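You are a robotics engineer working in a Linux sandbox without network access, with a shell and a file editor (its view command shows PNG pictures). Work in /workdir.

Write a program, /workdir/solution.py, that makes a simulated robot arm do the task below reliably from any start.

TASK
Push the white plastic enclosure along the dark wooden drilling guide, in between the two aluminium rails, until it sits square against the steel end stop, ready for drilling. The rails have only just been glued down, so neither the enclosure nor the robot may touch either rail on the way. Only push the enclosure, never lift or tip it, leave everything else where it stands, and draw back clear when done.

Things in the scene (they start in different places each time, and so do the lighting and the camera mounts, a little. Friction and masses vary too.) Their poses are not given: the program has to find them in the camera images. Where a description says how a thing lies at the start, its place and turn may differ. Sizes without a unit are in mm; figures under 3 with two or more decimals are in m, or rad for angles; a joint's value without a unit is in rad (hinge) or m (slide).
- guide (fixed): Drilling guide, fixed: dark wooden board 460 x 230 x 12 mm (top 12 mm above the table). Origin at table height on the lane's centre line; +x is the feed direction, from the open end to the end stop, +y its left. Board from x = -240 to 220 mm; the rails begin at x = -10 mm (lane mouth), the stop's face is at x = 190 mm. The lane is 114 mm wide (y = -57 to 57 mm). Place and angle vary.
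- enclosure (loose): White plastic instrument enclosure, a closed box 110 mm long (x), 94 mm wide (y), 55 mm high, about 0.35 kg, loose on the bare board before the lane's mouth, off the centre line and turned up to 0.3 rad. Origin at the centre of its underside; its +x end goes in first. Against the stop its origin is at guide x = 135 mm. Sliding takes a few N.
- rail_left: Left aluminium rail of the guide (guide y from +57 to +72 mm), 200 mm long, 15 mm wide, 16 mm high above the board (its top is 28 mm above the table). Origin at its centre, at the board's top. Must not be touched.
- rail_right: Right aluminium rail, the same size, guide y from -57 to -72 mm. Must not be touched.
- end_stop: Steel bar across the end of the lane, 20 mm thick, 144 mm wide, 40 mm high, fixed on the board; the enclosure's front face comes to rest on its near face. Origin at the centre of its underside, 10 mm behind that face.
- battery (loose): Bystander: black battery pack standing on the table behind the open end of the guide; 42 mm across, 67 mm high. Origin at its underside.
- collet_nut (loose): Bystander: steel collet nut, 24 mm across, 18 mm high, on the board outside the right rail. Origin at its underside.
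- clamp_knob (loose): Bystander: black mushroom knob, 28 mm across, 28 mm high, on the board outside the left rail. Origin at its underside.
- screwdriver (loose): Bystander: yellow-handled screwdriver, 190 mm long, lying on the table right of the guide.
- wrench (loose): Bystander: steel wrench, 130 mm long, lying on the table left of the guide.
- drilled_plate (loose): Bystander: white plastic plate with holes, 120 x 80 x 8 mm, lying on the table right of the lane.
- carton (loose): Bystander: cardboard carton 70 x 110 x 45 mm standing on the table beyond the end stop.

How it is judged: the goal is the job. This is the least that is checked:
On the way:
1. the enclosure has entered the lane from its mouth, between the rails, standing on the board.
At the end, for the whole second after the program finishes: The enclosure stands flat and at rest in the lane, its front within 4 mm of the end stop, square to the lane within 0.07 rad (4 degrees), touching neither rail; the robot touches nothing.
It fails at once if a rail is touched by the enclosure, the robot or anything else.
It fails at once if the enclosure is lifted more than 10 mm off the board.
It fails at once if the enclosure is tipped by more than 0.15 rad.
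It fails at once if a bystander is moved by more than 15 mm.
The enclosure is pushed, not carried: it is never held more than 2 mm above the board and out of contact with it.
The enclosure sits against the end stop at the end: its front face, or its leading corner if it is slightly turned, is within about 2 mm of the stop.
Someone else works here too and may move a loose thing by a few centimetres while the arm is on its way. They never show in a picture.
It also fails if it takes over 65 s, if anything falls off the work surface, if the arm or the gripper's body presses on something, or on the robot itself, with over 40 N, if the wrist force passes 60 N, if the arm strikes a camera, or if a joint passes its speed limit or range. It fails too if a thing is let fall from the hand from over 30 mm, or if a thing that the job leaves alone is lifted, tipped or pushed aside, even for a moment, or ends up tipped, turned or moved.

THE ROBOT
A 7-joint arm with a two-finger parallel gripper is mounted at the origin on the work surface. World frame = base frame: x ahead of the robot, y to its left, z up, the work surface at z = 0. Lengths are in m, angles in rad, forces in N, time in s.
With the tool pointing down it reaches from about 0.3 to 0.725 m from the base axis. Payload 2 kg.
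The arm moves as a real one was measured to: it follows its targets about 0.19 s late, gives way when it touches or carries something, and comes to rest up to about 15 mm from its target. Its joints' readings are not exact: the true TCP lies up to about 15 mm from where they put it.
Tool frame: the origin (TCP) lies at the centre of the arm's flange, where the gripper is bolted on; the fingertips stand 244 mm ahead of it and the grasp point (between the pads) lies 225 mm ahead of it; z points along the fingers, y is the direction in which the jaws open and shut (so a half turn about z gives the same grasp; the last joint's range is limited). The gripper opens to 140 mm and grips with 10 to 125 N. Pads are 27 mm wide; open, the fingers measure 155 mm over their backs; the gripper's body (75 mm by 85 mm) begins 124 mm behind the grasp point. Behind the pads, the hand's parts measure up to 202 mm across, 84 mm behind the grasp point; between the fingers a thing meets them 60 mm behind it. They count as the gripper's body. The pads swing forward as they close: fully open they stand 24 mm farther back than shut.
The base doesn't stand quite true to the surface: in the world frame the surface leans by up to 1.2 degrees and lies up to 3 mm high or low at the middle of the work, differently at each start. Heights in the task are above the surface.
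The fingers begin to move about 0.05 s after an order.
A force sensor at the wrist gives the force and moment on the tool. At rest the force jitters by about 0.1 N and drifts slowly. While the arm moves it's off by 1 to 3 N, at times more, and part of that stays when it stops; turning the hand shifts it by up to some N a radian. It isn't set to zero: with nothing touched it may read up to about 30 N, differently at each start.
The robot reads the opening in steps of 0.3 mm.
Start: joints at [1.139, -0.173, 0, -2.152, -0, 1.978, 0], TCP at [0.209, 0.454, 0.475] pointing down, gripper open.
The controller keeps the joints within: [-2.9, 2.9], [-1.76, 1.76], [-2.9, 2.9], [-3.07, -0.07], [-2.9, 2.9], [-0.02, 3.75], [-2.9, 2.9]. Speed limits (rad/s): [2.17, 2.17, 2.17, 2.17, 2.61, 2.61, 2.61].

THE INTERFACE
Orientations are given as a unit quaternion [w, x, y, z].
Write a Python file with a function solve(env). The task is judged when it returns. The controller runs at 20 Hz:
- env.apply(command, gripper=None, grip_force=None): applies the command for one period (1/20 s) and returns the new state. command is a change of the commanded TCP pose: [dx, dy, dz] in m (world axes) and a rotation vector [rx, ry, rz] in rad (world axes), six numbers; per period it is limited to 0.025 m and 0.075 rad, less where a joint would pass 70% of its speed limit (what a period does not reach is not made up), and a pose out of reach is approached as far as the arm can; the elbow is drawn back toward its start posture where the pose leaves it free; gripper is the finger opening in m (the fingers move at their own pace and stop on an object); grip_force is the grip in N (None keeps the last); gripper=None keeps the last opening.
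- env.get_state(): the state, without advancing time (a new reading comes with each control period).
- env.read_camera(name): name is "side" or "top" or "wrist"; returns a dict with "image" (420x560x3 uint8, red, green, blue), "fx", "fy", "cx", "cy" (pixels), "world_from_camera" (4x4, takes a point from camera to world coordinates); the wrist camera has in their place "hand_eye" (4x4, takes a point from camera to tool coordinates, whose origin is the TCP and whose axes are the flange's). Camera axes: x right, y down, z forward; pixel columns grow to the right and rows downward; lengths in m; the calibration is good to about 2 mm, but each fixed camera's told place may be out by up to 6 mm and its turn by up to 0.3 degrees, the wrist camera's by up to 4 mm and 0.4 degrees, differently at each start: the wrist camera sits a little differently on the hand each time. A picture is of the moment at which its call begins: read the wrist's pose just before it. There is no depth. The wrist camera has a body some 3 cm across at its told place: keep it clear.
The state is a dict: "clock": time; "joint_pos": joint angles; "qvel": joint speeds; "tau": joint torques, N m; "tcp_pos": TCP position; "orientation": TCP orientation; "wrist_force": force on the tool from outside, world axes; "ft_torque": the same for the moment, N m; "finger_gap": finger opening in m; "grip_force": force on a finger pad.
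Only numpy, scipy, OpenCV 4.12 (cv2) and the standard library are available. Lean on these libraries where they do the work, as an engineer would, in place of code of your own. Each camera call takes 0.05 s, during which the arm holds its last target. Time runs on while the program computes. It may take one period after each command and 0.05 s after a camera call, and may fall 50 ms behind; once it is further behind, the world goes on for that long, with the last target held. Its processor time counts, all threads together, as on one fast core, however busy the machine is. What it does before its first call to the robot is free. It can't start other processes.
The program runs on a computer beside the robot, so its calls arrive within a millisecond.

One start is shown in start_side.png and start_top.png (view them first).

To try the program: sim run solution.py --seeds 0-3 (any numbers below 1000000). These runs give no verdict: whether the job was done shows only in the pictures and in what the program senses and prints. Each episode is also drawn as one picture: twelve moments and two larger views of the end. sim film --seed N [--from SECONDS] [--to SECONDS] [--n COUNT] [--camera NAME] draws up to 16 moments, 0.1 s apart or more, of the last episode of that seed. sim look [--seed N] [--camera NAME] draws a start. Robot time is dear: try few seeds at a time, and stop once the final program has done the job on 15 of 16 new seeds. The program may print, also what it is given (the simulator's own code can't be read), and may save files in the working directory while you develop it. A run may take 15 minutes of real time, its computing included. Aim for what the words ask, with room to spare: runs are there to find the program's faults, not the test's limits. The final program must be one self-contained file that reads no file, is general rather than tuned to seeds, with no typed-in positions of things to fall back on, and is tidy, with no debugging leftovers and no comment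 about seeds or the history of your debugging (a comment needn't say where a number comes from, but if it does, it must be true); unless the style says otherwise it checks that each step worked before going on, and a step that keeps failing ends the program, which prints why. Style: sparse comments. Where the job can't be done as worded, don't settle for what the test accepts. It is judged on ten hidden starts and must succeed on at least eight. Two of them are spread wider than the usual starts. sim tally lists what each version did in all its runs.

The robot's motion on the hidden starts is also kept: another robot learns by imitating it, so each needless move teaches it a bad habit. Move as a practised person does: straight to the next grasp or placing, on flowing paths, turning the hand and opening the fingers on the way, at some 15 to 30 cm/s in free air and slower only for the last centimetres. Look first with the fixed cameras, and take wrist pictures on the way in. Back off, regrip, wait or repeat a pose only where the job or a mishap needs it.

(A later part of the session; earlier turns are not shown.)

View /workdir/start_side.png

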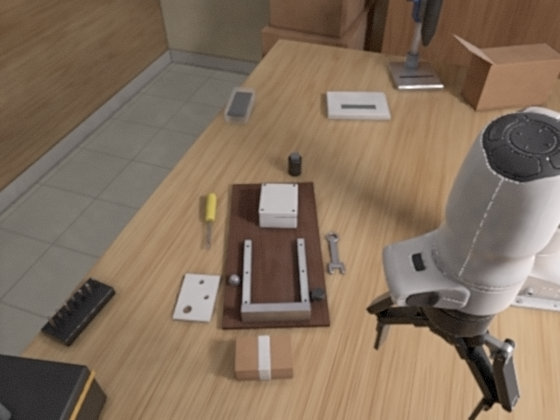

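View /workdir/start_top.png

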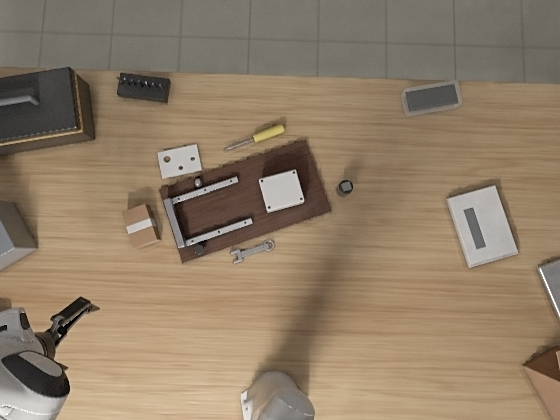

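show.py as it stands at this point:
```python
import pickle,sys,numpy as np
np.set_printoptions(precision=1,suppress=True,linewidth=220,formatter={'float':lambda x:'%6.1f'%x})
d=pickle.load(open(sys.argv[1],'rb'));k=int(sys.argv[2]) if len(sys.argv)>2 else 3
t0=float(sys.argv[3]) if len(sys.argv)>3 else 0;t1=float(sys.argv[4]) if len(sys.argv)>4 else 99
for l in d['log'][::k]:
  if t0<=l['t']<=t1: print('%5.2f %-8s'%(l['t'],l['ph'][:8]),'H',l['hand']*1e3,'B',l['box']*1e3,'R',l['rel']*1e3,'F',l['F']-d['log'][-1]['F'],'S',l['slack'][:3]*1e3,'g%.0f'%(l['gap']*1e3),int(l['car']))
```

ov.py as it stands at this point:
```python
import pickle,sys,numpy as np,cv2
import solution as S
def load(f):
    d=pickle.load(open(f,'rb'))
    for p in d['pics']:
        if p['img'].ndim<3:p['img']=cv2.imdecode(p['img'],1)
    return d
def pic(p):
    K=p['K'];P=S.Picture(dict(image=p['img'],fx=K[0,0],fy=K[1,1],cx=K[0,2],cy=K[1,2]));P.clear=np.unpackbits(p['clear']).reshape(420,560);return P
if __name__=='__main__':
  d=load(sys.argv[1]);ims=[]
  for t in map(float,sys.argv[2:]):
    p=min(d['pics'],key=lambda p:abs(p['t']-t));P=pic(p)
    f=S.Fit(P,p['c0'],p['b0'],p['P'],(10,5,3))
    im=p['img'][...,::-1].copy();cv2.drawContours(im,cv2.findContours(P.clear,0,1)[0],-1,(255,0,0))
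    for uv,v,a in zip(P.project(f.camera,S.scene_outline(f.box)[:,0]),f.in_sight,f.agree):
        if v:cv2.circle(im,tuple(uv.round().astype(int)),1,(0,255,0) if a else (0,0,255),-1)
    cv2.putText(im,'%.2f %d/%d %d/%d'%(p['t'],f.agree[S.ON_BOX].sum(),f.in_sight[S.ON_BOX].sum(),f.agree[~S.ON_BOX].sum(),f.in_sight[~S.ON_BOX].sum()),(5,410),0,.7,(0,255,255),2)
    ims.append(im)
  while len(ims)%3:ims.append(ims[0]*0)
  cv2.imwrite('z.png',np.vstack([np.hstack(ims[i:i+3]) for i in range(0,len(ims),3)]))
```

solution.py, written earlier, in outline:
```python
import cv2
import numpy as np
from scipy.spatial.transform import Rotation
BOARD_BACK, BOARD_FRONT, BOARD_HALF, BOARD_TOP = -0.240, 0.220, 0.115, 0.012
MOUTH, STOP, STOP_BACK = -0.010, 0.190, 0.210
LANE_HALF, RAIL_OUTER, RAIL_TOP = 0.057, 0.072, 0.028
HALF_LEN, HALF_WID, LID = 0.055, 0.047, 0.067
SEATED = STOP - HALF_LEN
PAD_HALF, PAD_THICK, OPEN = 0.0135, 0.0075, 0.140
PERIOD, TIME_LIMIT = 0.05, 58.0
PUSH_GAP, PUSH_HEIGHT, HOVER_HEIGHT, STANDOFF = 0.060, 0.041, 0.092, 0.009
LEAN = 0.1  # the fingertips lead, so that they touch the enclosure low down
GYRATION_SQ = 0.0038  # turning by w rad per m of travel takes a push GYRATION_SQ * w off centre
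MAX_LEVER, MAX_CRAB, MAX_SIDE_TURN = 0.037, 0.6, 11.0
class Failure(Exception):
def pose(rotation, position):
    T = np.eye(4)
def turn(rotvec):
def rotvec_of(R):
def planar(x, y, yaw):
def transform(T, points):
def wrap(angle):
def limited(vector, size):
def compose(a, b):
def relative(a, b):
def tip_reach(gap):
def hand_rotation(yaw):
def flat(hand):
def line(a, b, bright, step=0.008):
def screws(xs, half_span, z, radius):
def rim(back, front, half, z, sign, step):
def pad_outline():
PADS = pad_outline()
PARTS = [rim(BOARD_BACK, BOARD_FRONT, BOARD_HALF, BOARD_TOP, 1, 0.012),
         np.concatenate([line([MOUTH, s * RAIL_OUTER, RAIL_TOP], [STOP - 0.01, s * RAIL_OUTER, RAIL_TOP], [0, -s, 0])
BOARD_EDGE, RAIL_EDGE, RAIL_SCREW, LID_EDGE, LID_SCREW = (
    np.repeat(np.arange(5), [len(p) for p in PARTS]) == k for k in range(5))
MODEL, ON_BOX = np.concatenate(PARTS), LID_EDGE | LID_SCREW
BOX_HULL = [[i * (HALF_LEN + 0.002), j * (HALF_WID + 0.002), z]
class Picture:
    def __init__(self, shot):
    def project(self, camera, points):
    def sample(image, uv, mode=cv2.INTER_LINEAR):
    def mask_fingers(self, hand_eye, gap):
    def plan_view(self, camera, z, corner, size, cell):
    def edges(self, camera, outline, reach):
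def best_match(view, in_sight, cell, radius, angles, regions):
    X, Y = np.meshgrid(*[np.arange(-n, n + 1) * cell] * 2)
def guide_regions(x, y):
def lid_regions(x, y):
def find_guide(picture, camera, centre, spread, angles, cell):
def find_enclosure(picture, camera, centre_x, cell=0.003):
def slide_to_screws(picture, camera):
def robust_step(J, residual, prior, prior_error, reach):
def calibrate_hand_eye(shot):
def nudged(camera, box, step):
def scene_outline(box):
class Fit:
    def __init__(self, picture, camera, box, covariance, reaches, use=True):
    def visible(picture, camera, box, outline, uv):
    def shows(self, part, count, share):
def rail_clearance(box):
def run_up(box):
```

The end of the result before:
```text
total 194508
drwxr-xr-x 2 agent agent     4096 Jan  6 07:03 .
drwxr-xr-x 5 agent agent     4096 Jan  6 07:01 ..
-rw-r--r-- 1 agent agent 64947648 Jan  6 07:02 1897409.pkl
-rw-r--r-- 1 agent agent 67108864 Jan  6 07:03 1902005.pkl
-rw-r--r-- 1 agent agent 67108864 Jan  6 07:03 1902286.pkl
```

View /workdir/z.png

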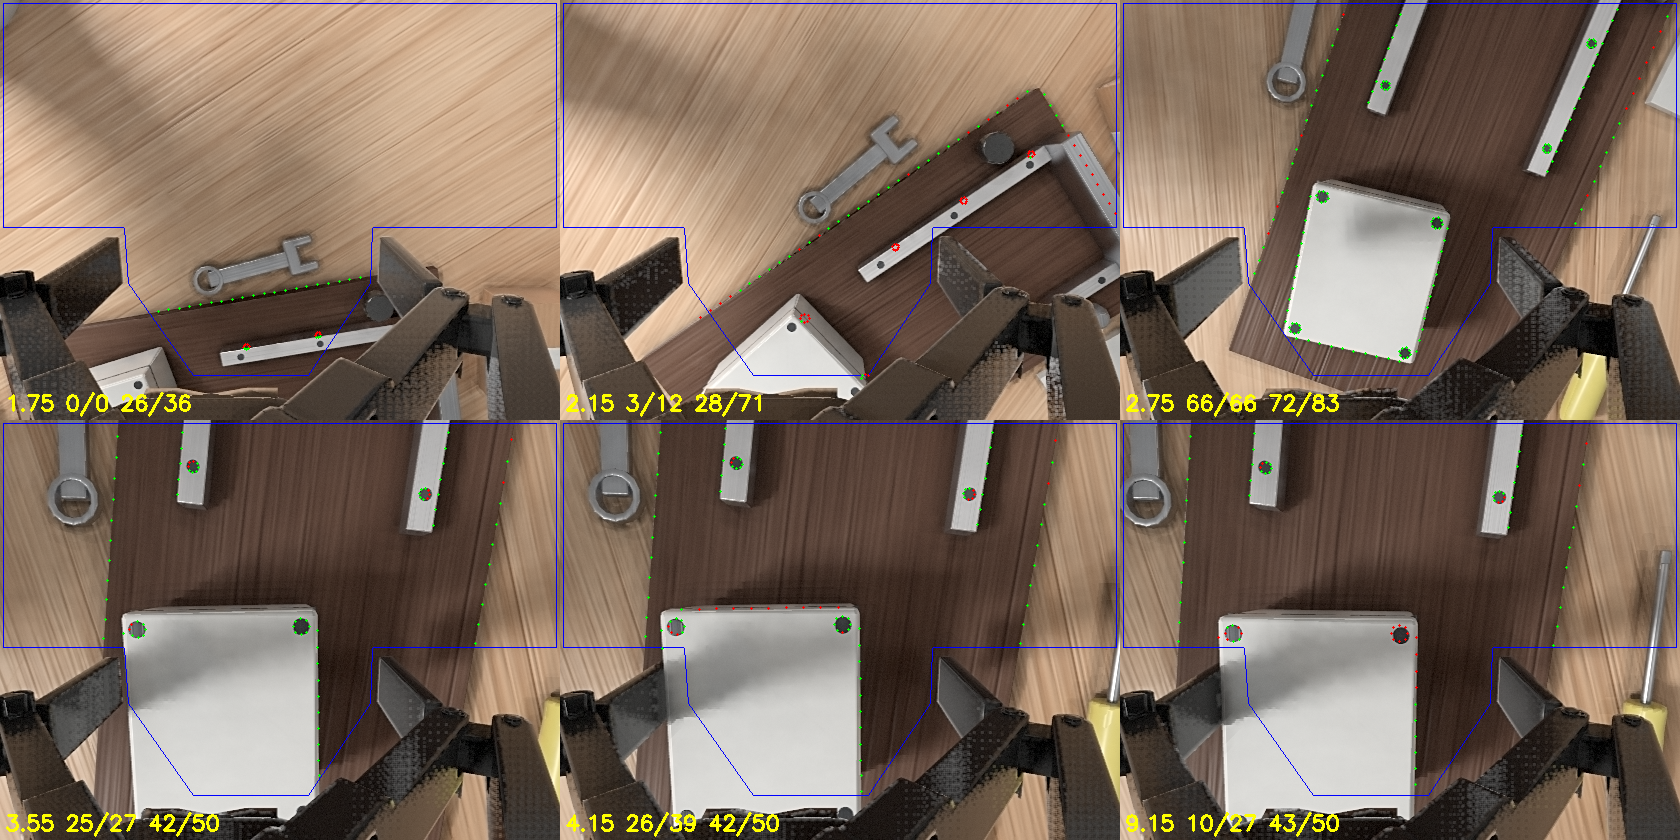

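```bash
cd /workdir; python3 - <<'E'
s=open('hook.py').read()
s=s.replace("        name='r/","        for p in PICS:p['img']=cv2.imencode('.png',p['img'])[1]\n        del PICS[110:]\n        name='r/")
s=s.replace("tcp=self","qd=self.state['qvel'],target=self.target.copy(),flange=self.flange(),gaps=list(self.gaps),W=self.from_world.copy(),tcp=self")
open('hook.py','w').write(s)
E
rm r/190*; cat solution.py hook.py | sed 's/range(5):/range(2):/' > dev.py; sim run dev.py --seeds 2;  python3 show.py r/$(ls -t r|head -1) 3 1.6 12; python3 ov.py r/$(ls -t r|head -1) 2 2.4 2.8 3.2 4.5 6.5 7.5 8.5 9.5
```

View /workdir/z.png

```text
seed 2: ran (17.32 s, 0.47 s of it while the program computed)
  peaks (forces smoothed over 0.04 s; joint_speed as a share of its limit): {'wrist_N': 17.68, 'joint_speed': 0.38}
  printed:
    the enclosure is blocked
    the enclosure is blocked
    stopped: the enclosure is not in place after five tries
    r/1913692.pkl minclr 8.8 nofit [1.9] cpu 0.024
    approach 0.1 [-0.124  0.016 -0.264]; push_to_stop 4.5 [-0.203  0.015 -0.26 ]; draw_back 9.9 [0.055 0.001 0.   ]; approach 11.8 [ 0.055  0.001 -0.   ]; push_to_stop 12.8 [0.055 0.001 0.   ]; draw_back 13.8 [0.055 0.001 0.002]
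seed 2 drawn, picture: /workdir/pics/film_21_2.png
1 run
 1.65 approach H [   7.9  240.0 1466.8  191.8] B [-124.2   16.1 -264.3] R [  69.1  250.6 1731.2] F [  -0.2   -0.8   -2.0] S [   1.2    3.3    1.1] g60 0
 1.80 approach H [ -22.2  213.1 1272.1  185.7] B [-124.2   16.1 -264.3] R [  47.1  216.8 1536.5] F [  -0.3   -0.5   -2.1] S [  -0.4    3.3    2.2] g60 0
 2.00 approach H [ -61.8  177.0 1015.9  176.9] B [-124.2   16.1 -264.3] R [  18.2  171.6 1280.3] F [  -0.4    0.7   -2.0] S [  -3.0    3.6    4.3] g60 0
 2.20 approach H [-173.8  143.9  842.1  153.3] B [-124.2   16.1 -264.3] R [ -81.3  110.3 1106.4] F [   1.3   -0.5   -3.2] S [  -7.1    3.6    2.7] g60 0
 2.40 approach H [-202.9  102.7  634.2  158.6] B [-124.2   16.1 -264.3] R [ -98.6   63.0  898.6] F [  -1.1    1.3   -0.8] S [ -11.3    0.8    5.2] g60 0
 2.60 approach H [-206.8   62.3  431.9  140.1] B [-124.2   16.1 -264.3] R [ -91.8   23.0  696.3] F [   0.2   -1.2   -0.8] S [ -12.1   -1.5   10.3] g60 0
 2.80 approach H [-202.7   41.4  229.6  111.6] B [-205.2   12.3 -243.5] R [  -4.6   28.8  473.0] F [  -0.0    0.3   -4.5] S [  -8.0   -1.6    4.7] g60 0
 3.00 approach H [-208.6   32.6   33.2   94.6] B [-205.3   12.5 -249.2] R [  -8.1   18.7  282.4] F [   0.6   -0.7   -1.7] S [  -4.0    1.8   -2.3] g60 0
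 3.20 approach H [-242.0   25.1 -135.9   93.1] B [-204.8   13.2 -256.4] R [ -39.1    2.0  120.5] F [  -1.0    0.4   -1.4] S [   2.1    2.0   -5.0] g60 0
 3.40 approach H [-274.8   26.0 -227.0   96.9] B [-205.0   13.9 -258.7] R [ -70.6   -6.2   31.7] F [  -0.8   -0.1   -1.3] S [   2.1   -8.1   -5.0] g60 0
 3.60 approach H [-279.7   32.3 -257.8   98.5] B [-204.6   14.5 -260.3] R [ -77.2   -2.2    2.5] F [   0.2    0.1   -0.7] S [   0.5   -9.2   -2.7] g60 0
 3.80 approach H [-273.8   36.6 -274.2   86.8] B [-204.3   14.9 -260.8] R [ -72.7    3.1  -13.4] F [   1.7    0.2   -0.0] S [   0.2   -3.5    4.4] g60 0
 4.00 approach H [-272.0   40.9 -281.1   63.5] B [-203.8   14.9 -261.4] R [ -72.6    7.5  -19.7] F [   2.3   -0.2   -2.2] S [  -2.7    1.9    6.1] g60 0
 4.20 approach H [-275.8   42.3 -275.6   45.2] B [-203.3   15.0 -260.2] R [ -77.1    7.7  -15.5] F [   0.8    0.6   -1.7] S [  -6.2    2.8    1.9] g60 0
 4.40 approach H [-279.0   40.4 -268.8   39.7] B [-203.2   15.3 -260.3] R [ -79.7    4.8   -8.5] F [   0.8   -0.2   -1.9] S [  -8.7    2.2   -0.7] g60 0
 4.60 push_to_ H [-279.0   35.1 -264.7   41.2] B [-203.3   15.3 -260.1] R [ -78.3   -0.3   -4.7] F [   0.8   -0.5   -1.0] S [  -7.1    1.1    0.2] g60 0
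 4.80 push_to_ H [-274.0   32.1 -256.6   42.3] B [-203.3   15.4 -259.6] R [ -72.6   -2.0    2.9] F [   1.2   -0.6   -1.9] S [  -6.1   -0.2    1.4] g60 0
 5.00 push_to_ H [-266.5   30.5 -245.3   42.2] B [-201.5   15.0 -257.4] R [ -66.8   -1.5   12.1] F [  -0.5    0.4   -2.1] S [  -5.7   -0.5    1.5] g60 1
 5.20 push_to_ H [-260.8   27.9 -234.8   42.2] B [-194.6   13.5 -237.8] R [ -67.7   -1.5    3.0] F [  -0.4    0.2   -1.5] S [  -6.0   -2.4    1.8] g60 1
 5.40 push_to_ H [-253.4   24.1 -221.0   42.1] B [-187.0   10.6 -223.7] R [ -67.8   -1.5    2.7] F [   0.2    1.1   -0.3] S [  -5.3   -3.2    2.1] g60 1
 5.60 push_to_ H [-245.8   20.0 -207.2   41.9] B [-179.2    7.4 -209.4] R [ -67.8   -1.5    2.2] F [   0.3    0.8   -0.1] S [  -3.7   -3.7    2.4] g60 1
 5.80 push_to_ H [-238.2   16.4 -194.3   41.5] B [-171.4    4.7 -197.8] R [ -67.8   -1.7    3.6] F [  -0.6   -0.1   -0.3] S [  -2.4   -4.2    2.3] g60 1
 6.00 push_to_ H [-230.6   13.7 -180.7   41.6] B [-163.6    2.9 -183.6] R [ -67.8   -1.7    3.0] F [  -0.9    0.1   -0.6] S [  -1.8   -4.4    2.4] g60 1
 6.20 push_to_ H [-222.5   11.4 -166.8   41.3] B [-155.4    1.7 -169.0] R [ -67.9   -1.7    2.1] F [  -0.1   -0.4   -0.8] S [  -1.4   -4.3    2.4] g60 1
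 6.40 push_to_ H [-214.3    9.4 -153.2   41.2] B [-147.0    0.5 -156.2] R [ -67.9   -1.7    3.1] F [  -1.2    0.3   -0.8] S [  -1.0   -4.0    2.4] g60 1
 6.60 push_to_ H [-206.1    7.7 -139.3   41.1] B [-138.7   -0.3 -142.6] R [ -67.8   -1.7    3.3] F [  -1.7    0.1   -0.9] S [  -0.7   -3.7    2.4] g60 1
 6.80 push_to_ H [-197.7    6.0 -125.0   41.0] B [-130.2   -1.0 -128.1] R [ -67.8   -1.7    3.2] F [   0.2   -1.3   -0.8] S [  -0.5   -3.2    2.4] g60 1
 7.00 push_to_ H [-189.3    4.5 -110.6   40.8] B [-121.7   -1.5 -113.6] R [ -67.8   -1.7    3.0] F [  -0.6   -0.8   -0.5] S [  -0.3   -2.7    2.4] g60 1
 7.20 push_to_ H [-180.9    3.2  -96.0   40.7] B [-113.2   -1.8  -99.6] R [ -67.8   -1.7    3.7] F [  -0.8   -0.2   -0.3] S [  -0.1   -2.3    2.4] g60 1
 7.40 push_to_ H [-173.2    1.8  -78.4   40.8] B [-105.5   -1.9  -81.9] R [ -67.8   -1.8    3.6] F [  -0.5    0.0   -0.8] S [  -0.1   -2.4    2.5] g60 1
 7.60 push_to_ H [-162.2    0.6  -59.0   40.7] B [ -94.3   -1.9  -61.1] R [ -67.9   -1.7    2.0] F [  -0.9   -0.6   -0.0] S [  -0.1   -3.0    2.5] g60 1
 7.80 push_to_ H [-154.4   -0.7  -38.9   40.7] B [ -86.5   -1.8  -40.5] R [ -67.9   -1.6    1.6] F [  -1.0    0.3   -0.3] S [  -0.1   -3.6    2.6] g60 1
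 8.00 push_to_ H [-144.2   -1.6  -17.2   40.8] B [ -76.3   -1.4  -19.5] R [ -67.9   -1.6    2.2] F [  -0.9   -0.4    0.3] S [  -0.1   -4.1    2.7] g60 1
 8.20 push_to_ H [-131.1   -1.9   -0.8   40.9] B [ -63.2   -0.5   -3.3] R [ -67.9   -1.6    2.5] F [  -1.2   -0.5   -0.1] S [  -0.1   -4.5    2.8] g60 1
 8.40 push_to_ H [-119.7   -1.5    4.7   41.1] B [ -51.8    0.2    2.0] R [ -67.9   -1.6    2.7] F [  -0.6   -0.8   -0.4] S [  -0.3   -4.5    3.0] g60 1
 8.60 push_to_ H [-101.8   -1.0    5.8   41.2] B [ -33.8    0.8    4.0] R [ -67.9   -1.5    1.9] F [  -0.8   -0.9   -1.2] S [  -0.6   -3.9    3.3] g60 1
 8.80 push_to_ H [ -83.9   -0.7    4.9   41.1] B [ -16.0    1.0    3.3] R [ -67.9   -1.5    1.6] F [  -1.1   -0.7    0.5] S [  -0.9   -3.6    3.5] g60 1
 9.00 push_to_ H [ -66.3   -0.7    3.0   41.0] B [   1.6    1.0    0.9] R [ -67.9   -1.6    2.1] F [  -1.2    1.1    0.1] S [  -1.3   -3.8    3.7] g60 1
 9.20 push_to_ H [ -48.6   -0.6    1.9   40.9] B [  19.3    1.0   -1.6] R [ -67.9   -1.7    3.5] F [  -0.3   -0.6   -1.6] S [  -1.6   -3.9    3.8] g60 1
 9.40 push_to_ H [ -31.0   -0.8    2.5   40.7] B [  36.8    0.8   -1.0] R [ -67.8   -1.7    3.5] F [  -0.4   -0.0    0.4] S [  -1.9   -4.0    3.9] g60 1
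 9.60 push_to_ H [ -13.3   -1.0    3.4   40.7] B [  54.5    0.7   -0.5] R [ -67.8   -1.7    4.0] F [  -1.9   -1.0   -0.8] S [  -2.2   -4.1    3.9] g60 1
 9.80 push_to_ H [ -12.5   -1.0    3.5   40.7] B [  55.1    0.7   -0.9] R [ -67.6   -1.8    4.5] F [ -10.9    0.6    2.8] S [  -6.6  -16.1    4.1] g60 1
10.00 draw_bac H [ -12.5   -1.1    3.3   40.8] B [  54.8    0.7    0.2] R [ -67.3   -1.8    3.1] F [ -16.2    2.2    4.6] S [ -12.3  -32.1    4.1] g60 0
10.20 draw_bac H [ -12.9   -1.0    2.9   40.6] B [  54.7    0.6    0.5] R [ -67.7   -1.6    2.4] F [ -10.8    1.6    3.4] S [ -13.5  -35.5    4.0] g60 0
10.40 draw_bac H [ -13.1   -1.0   -0.2   40.1] B [  54.7    0.6    0.1] R [ -67.7   -1.7   -0.3] F [  -7.9    2.8    5.7] S [ -10.5  -26.7    3.4] g60 0
10.60 draw_bac H [ -13.1   -1.7   -1.6   38.9] B [  54.7    0.6    0.5] R [ -67.8   -2.3   -2.1] F [  -4.2    1.7    2.1] S [  -7.0  -17.9    2.2] g60 0
10.80 draw_bac H [ -13.3   -4.0   -6.8   35.5] B [  54.9    0.6   -0.1] R [ -68.2   -4.6   -6.7] F [  -0.7    0.3   -0.9] S [  -2.1   -9.7   -1.4] g60 0
11.00 draw_bac H [ -16.5   -4.0   -7.9   33.9] B [  54.8    0.6   -0.2] R [ -71.3   -4.6   -7.7] F [  -0.0   -0.2   -2.0] S [   1.7   -3.1   -5.1] g60 0
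11.20 draw_bac H [ -22.2   -5.2   -8.2   38.4] B [  54.8    0.6   -1.7] R [ -77.0   -5.9   -6.4] F [   0.4    0.0   -1.2] S [   4.9    0.1   -6.8] g60 0
11.40 draw_bac H [ -26.4   -6.3   -9.7   58.7] B [  54.8    0.7   -0.9] R [ -81.1   -7.0   -8.8] F [  -0.8   -0.2   -0.9] S [   9.4    1.8  -11.9] g60 0
11.60 draw_bac H [ -28.7   -2.3   -6.3   85.7] B [  54.8    0.5    0.3] R [ -83.4   -2.8   -6.6] F [  -0.1    0.4   -1.0] S [   9.4    3.7   -5.8] g60 0
11.80 approach H [ -30.6    1.3   -4.7   96.1] B [  54.7    0.5   -0.4] R [ -85.3    0.7   -4.3] F [   0.2    0.2   -0.4] S [   7.9    5.4   -0.1] g60 0
12.00 approach H [ -33.7    6.1    0.3   86.8] B [  54.7    0.5   -0.4] R [ -88.4    5.6    0.7] F [  -0.5   -0.2   -0.2] S [   3.4    3.3    6.4] g60 0
```

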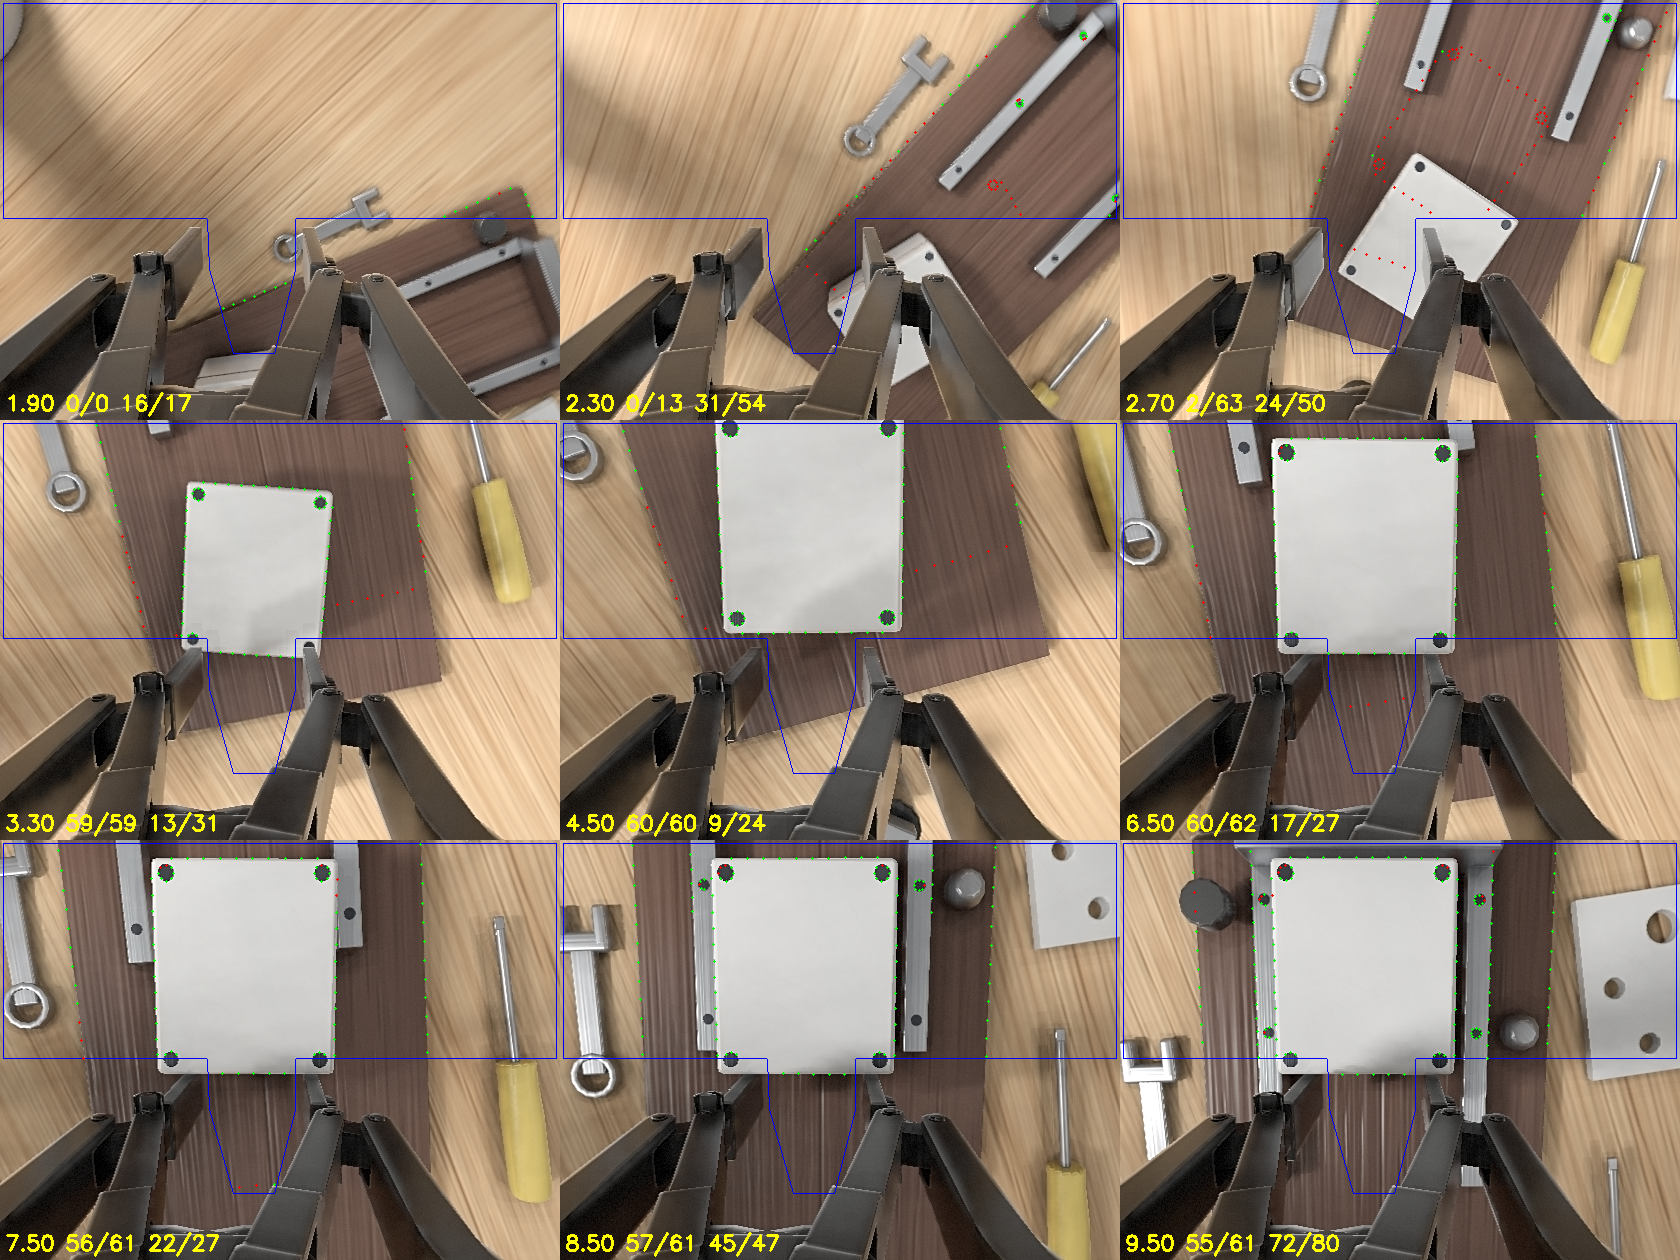

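```bash
cd /workdir; cat > fr.py <<'E'
import pickle,sys,numpy as np,cv2
from solution import *
DH=[(0,.333,0),(0,0,-1),(0,.316,1),(.0825,0,1),(-.0825,.384,-1),(0,0,1),(.088,.107,1)]
def fk(q):
    T=np.eye(4);ax=[]
    for (a,d,k),t in zip(DH,q):
        T=T@pose(turn([k*np.pi/2,0,0]),[a,0,0])@pose(turn([0,0,t]),[0,0,d]);ax.append((T[:3,2],T[:3,3]))
    return T,np.array([np.r_[np.cross(z,T[:3,3]-o),z] for z,o in ax]).T
np.set_printoptions(precision=1,suppress=True,linewidth=220,formatter={'float':lambda x:'%6.1f'%x})
if __name__=='__main__':
  L=pickle.load(open(sys.argv[1],'rb'))['log']
  print((fk(L[50]['q'])[0]-L[50]['flange'])*1e3)
  for i,l in enumerate(L):
    if i%2 or l['t']<2.8 or l['t']>12:continue
    T=l['target']@pose(np.eye(3),[0,0,-tip_reach(l['gaps'][-1])]);F=l['flange'];J=fk(l['q'])[1]
    e=np.linalg.pinv(J)@np.r_[T[:3,3]-F[:3,3],rotvec_of(T[:3,:3]@F[:3,:3].T)]
    qd=(L[i+1]['q']-L[i-1]['q'])/(L[i+1]['t']-L[i-1]['t'])
    print('%5.2f'%l['t'],'e',e*1e3,'qd',qd*1e3)
E
python3 fr.py r/1913692.pkl
```

```text
[[   0.0    0.0    0.0    0.0]
 [   0.0   -0.0   -0.0    0.0]
 [   0.0   -0.0    0.0   -0.0]
 [   0.0    0.0    0.0    0.0]]
 2.80 e [ -12.0   41.0   -4.6   -0.0   38.7   57.9  164.8] qd [ -60.4  395.2   76.1   48.4  163.3  344.7  858.3]
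 2.95 e [ -21.0   -8.3  -18.1  -24.5   25.3   44.9  121.0] qd [-130.5  182.1   21.7   -6.9  106.2  235.9  806.0]
 3.05 e [ -43.5  -56.1  -41.4  -58.5   18.7   40.9   91.8] qd [-291.9   -7.4  -33.7  -55.7   40.4  113.9  477.5]
 3.20 e [ -31.6  -71.3  -29.8  -69.2   12.2   37.3   48.6] qd [-360.0  -96.1  -98.4  -88.2   14.1   42.1  152.3]
 3.35 e [  -9.1  -58.6   -6.7  -60.3   12.2   36.3   36.7] qd [-275.9 -155.7  -44.0 -138.4    1.4   47.9   84.3]
 3.45 e [  -0.9  -50.8    1.7  -60.4   14.2   41.7   33.8] qd [ -97.7 -141.4    2.5 -151.5   11.4   61.2   58.4]
 3.60 e [   5.8   -0.1    3.1  -52.8   32.0   73.7    8.8] qd [ -28.2  -71.4   40.3 -141.0   40.2  107.9   34.4]
 3.75 e [   5.9   31.4   -0.4  -36.0   36.8   75.6  -10.9] qd [ -12.6   59.2   65.7 -187.1  152.5  306.1    0.0]
 3.85 e [   5.1   62.9   -4.6  -17.3   47.7   78.0  -37.6] qd [ -25.8  207.9   70.1 -127.5  162.8  298.5  -65.7]
 4.00 e [  -0.1   60.2   -4.9    7.9   40.9   48.4  -47.0] qd [ -61.4  275.2   71.4  -20.0  133.3  210.3 -120.2]
 4.15 e [  -2.6   36.6   -2.1   15.5   31.6   25.6  -37.6] qd [ -83.8  215.7   69.1    4.3   89.5  140.2 -134.0]
 4.25 e [  -3.0   30.0   -0.7   24.1   28.1   14.1  -35.5] qd [ -86.6  119.3   66.1   46.5   29.7   28.3  -82.0]
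 4.40 e [  -2.2   19.7    1.0   23.1   26.1    8.4  -28.8] qd [ -84.6   58.8   73.9   68.0    7.7   -0.0  -43.2]
 4.55 e [  -0.3   16.8    2.9   18.2   25.0    6.8  -21.2] qd [ -73.9   25.8   77.6   56.8    4.8   -0.0  -20.0]
 4.65 e [   4.9   19.7    7.6   19.8   24.9    5.2   -9.2] qd [ -48.7   18.0   88.9   39.4    7.6    0.0    0.0]
 4.80 e [   6.9   20.2    8.9   18.8   22.1    3.9    3.9] qd [ -28.5   25.0  102.9   33.7   14.3   -0.1   -0.0]
 4.95 e [   5.5   19.2    6.8   18.2   19.3    2.8   12.3] qd [ -24.2   28.2   94.5   32.3    7.4    0.0    6.6]
 5.05 e [   7.8   25.9    9.6   27.4   19.8   -3.1    9.4] qd [ -30.7   29.8   83.4   38.7    0.1    0.0    3.1]
 5.20 e [   8.5   29.5   10.5   32.8   19.3   -9.1    9.1] qd [ -26.5   45.3   92.8   57.0   -0.0   -0.0    0.0]
 5.35 e [   6.6   27.8    8.7   31.7   18.1  -13.2    9.4] qd [ -19.2   55.0   93.0   69.4    0.0    0.0   -0.0]
 5.45 e [   7.9   31.0   10.2   37.4   17.5  -20.0    9.2] qd [ -13.3   58.0   84.6   73.1   -0.0    0.0    0.0]
 5.60 e [   7.4   31.2    9.8   39.5   16.1  -27.7    9.5] qd [ -13.8   61.2   84.9   74.6    0.0   -0.0   -0.0]
 5.75 e [   5.6   27.8    7.9   36.9   14.4  -31.1   10.1] qd [ -13.1   63.2   81.5   83.6   -0.0  -24.7    0.0]
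 5.85 e [   7.2   30.7    9.6   42.0   13.1  -36.2   10.1] qd [  -9.8   60.2   73.9   89.8    0.0  -48.0    0.0]
 6.00 e [   7.3   30.2    9.4   41.3   11.1  -36.2   10.4] qd [  -7.9   63.2   75.5   91.2   -0.0  -48.6    0.0]
 6.15 e [   5.8   26.8    7.5   36.4    9.2  -33.3   10.8] qd [  -5.9   60.3   73.4   91.4    0.0  -54.2   -0.0]
 6.25 e [   7.6   28.8    9.0   39.9    7.1  -35.6   11.2] qd [  -1.4   55.8   67.3   84.4    0.0  -46.9    0.0]
 6.40 e [   7.9   28.1    8.5   38.9    4.1  -34.5   11.9] qd [  -0.7   55.9   69.8   80.6    0.1  -39.6   -0.1]
 6.55 e [   6.7   25.3    6.4   34.7    1.5  -32.1   12.6] qd [   0.0   52.5   68.3   79.7   -0.1  -42.2    0.0]
 6.65 e [   8.8   27.2    7.8   38.1   -1.8  -33.9   13.2] qd [  -0.0   49.5   66.0   74.5   -0.0  -36.7   -0.0]
 6.80 e [   9.6   26.8    7.1   37.6   -6.0  -33.2   14.2] qd [   0.0   50.5   68.6   72.5    0.1  -31.5   -0.0]
 6.95 e [   8.7   24.3    5.0   34.0   -9.5  -31.2   15.1] qd [  -0.0   48.2   67.6   73.1    0.0  -35.4   -0.0]
 7.05 e [  11.4   26.2    6.1   37.3  -14.4  -32.9   16.3] qd [  -0.0   46.0   65.5   69.8   -1.1  -32.3   -0.0]
 7.20 e [  12.6   26.0    5.4   37.1  -19.6  -32.3   17.5] qd [   0.0   47.3   67.5   69.3  -11.5  -28.0    0.0]
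 7.35 e [  11.7   23.8    3.8   33.7  -20.0  -30.5   18.3] qd [  -0.0   45.1   65.1   71.1  -34.3  -33.2   -0.0]
 7.45 e [  14.4   25.8    5.4   36.9  -22.8  -31.9   18.7] qd [   0.0   43.4   62.6   68.1  -36.9  -30.9    0.0]
 7.60 e [  14.8   25.8    5.8   36.7  -22.7  -31.4   17.3] qd [   4.8   44.4   60.6   67.4  -32.9  -27.4    0.0]
 7.75 e [  14.2   24.0    5.0   33.8  -21.0  -29.7   18.3] qd [  17.5   44.2   52.9   69.9  -40.3  -31.1   -0.0]
 7.85 e [  19.0   26.3    7.6   37.0  -22.8  -29.9   25.2] qd [  34.4   44.5   48.6   68.1  -28.2  -23.4   -0.0]
 8.00 e [  23.1   26.8    7.7   37.1  -23.6  -28.5   39.4] qd [  50.1   47.1   50.2   69.4  -15.6  -16.9    0.9]
 8.15 e [  23.0   25.5    5.1   35.0  -23.6  -27.2   47.7] qd [  65.2   49.1   52.6   73.6  -27.0  -17.6   64.0]
 8.25 e [  30.5   29.5    7.4   40.2  -26.2  -26.9   63.7] qd [  84.6   52.0   52.7   77.3  -31.3  -13.2  130.1]
 8.40 e [  31.6   31.6    6.9   42.6  -25.6  -26.3   67.5] qd [ 101.6   59.6   54.0   86.5  -30.6   -9.8  162.3]
 8.55 e [  26.5   30.3    3.5   40.5  -23.9  -26.3   59.1] qd [ 106.5   65.4   50.6   96.2  -33.5  -13.3  182.2]
 8.65 e [  31.9   35.1    4.9   47.0  -25.9  -26.8   68.8] qd [ 104.9   69.1   43.0  101.7  -30.7  -14.9  175.4]
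 8.80 e [  32.0   37.0    4.1   49.6  -25.8  -27.2   67.8] qd [ 107.0   75.7   39.6  110.0  -29.0  -15.3  171.6]
 8.95 e [  27.4   34.8    1.5   46.4  -24.0  -27.0   58.7] qd [ 107.6   81.3   35.6  121.3  -36.3  -24.0  180.4]
 9.05 e [  32.9   40.3    2.8   54.7  -26.4  -28.9   67.2] qd [ 107.4   86.1   31.3  127.7  -34.3  -26.6  168.2]
 9.20 e [  32.9   41.8    2.2   57.2  -26.1  -29.5   65.0] qd [ 111.0   92.7   29.4  137.3  -31.0  -28.4  162.5]
 9.35 e [  28.1   38.4   -0.2   52.5  -23.9  -28.9   56.0] qd [ 111.5   98.1   26.3  148.6  -38.6  -38.1  166.0]
 9.45 e [  33.7   44.0    0.7   61.2  -26.4  -31.0   64.5] qd [ 110.2   99.8   22.1  151.6  -35.5  -38.5  155.9]
 9.60 e [  33.9   45.0    0.0   63.0  -25.8  -31.2   63.2] qd [  96.4   82.9    1.1  151.8 -118.3 -101.3  181.7]
 9.75 e [  32.1   47.8    9.1   61.9   -7.6  -15.3   54.9] qd [  30.7   53.6    0.1  111.3 -128.6 -127.9  138.4]
 9.85 e [  39.9   57.8   17.6   73.9    0.8   -6.9   63.2] qd [  36.9   45.7   -6.1   96.4 -115.7 -110.4  119.9]
10.00 e [  20.3   40.3   25.2   38.5   32.4   31.4   28.7] qd [  42.9   28.7  -22.4   61.8  -76.0  -70.9   81.0]
10.15 e [   4.1   23.4   25.7    9.5   47.3   51.3    2.3] qd [   1.4    0.7   -4.5   -1.8    0.1   -0.4    0.3]
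10.25 e [ -13.5    4.7   27.6  -24.0   65.8   78.3  -27.3] qd [ -24.6   -5.6   -0.2  -22.5   83.1   26.5  -66.0]
10.40 e [ -18.9  -10.6   25.2  -48.4   65.2   94.6  -38.8] qd [ -47.0  -28.9   -0.0  -72.0  175.0   85.1 -169.2]
10.55 e [ -12.9  -12.1   19.9  -45.6   50.5   83.2  -29.2] qd [ -56.5  -51.0   10.0 -144.6  187.0  194.5 -187.3]
10.65 e [ -14.5  -22.1   15.0  -52.6   41.8   73.8  -31.2] qd [ -46.6  -23.5   18.5 -132.8  113.4  220.2 -109.3]
10.80 e [ -13.3  -31.4    8.7  -47.0   26.5   40.4  -27.3] qd [ -28.4   -5.8   12.5  -95.0   68.3  172.4  -59.2]
10.95 e [ -12.6  -36.0    6.2  -42.1   20.1   23.2  -25.0] qd [ -26.8  -27.1    0.3  -60.3    8.1   39.2  -37.0]
11.05 e [ -14.0  -48.7    2.6  -44.8   14.1    7.3  -26.1] qd [ -42.4  -68.2   -0.0  -55.7    0.0   -0.0  -42.5]
11.20 e [ -10.7  -85.7   -0.5  -34.9    4.6  -49.2  -15.2] qd [ -48.3 -121.1   -0.0  -57.2   -0.0   -1.4  -39.5]
11.35 e [  -6.5  -80.5   -1.3  -26.0   -1.0  -62.4   -9.0] qd [ -28.0 -242.4  -11.4   -5.3    0.0 -225.3   -9.2]
11.45 e [  -4.0  -71.1   -3.4  -17.9   -9.0  -70.9   -4.9] qd [  -4.1 -293.5  -18.1    0.0    0.0 -305.1    0.0]
11.60 e [  -1.5  -34.5   -4.9   -8.9  -16.8  -47.1   -1.4] qd [   0.0 -213.0  -12.6   -0.1   -0.0 -227.1    0.0]
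11.75 e [   0.3   -9.6   -4.8   -5.7  -20.4  -25.3    0.6] qd [  -0.0  -83.9  -10.2    0.1   -6.7 -118.5   -0.1]
11.85 e [   7.0   31.8   -2.5   -6.1  -26.4   14.6    8.8] qd [   1.0   39.8   -1.6  -18.3  -31.5   -6.3    0.0]
12.00 e [  12.3   60.3   -0.6   -1.0  -26.6   52.2   16.6] qd [   9.5  160.5    0.0  -11.5  -31.9    6.8    0.0]
```

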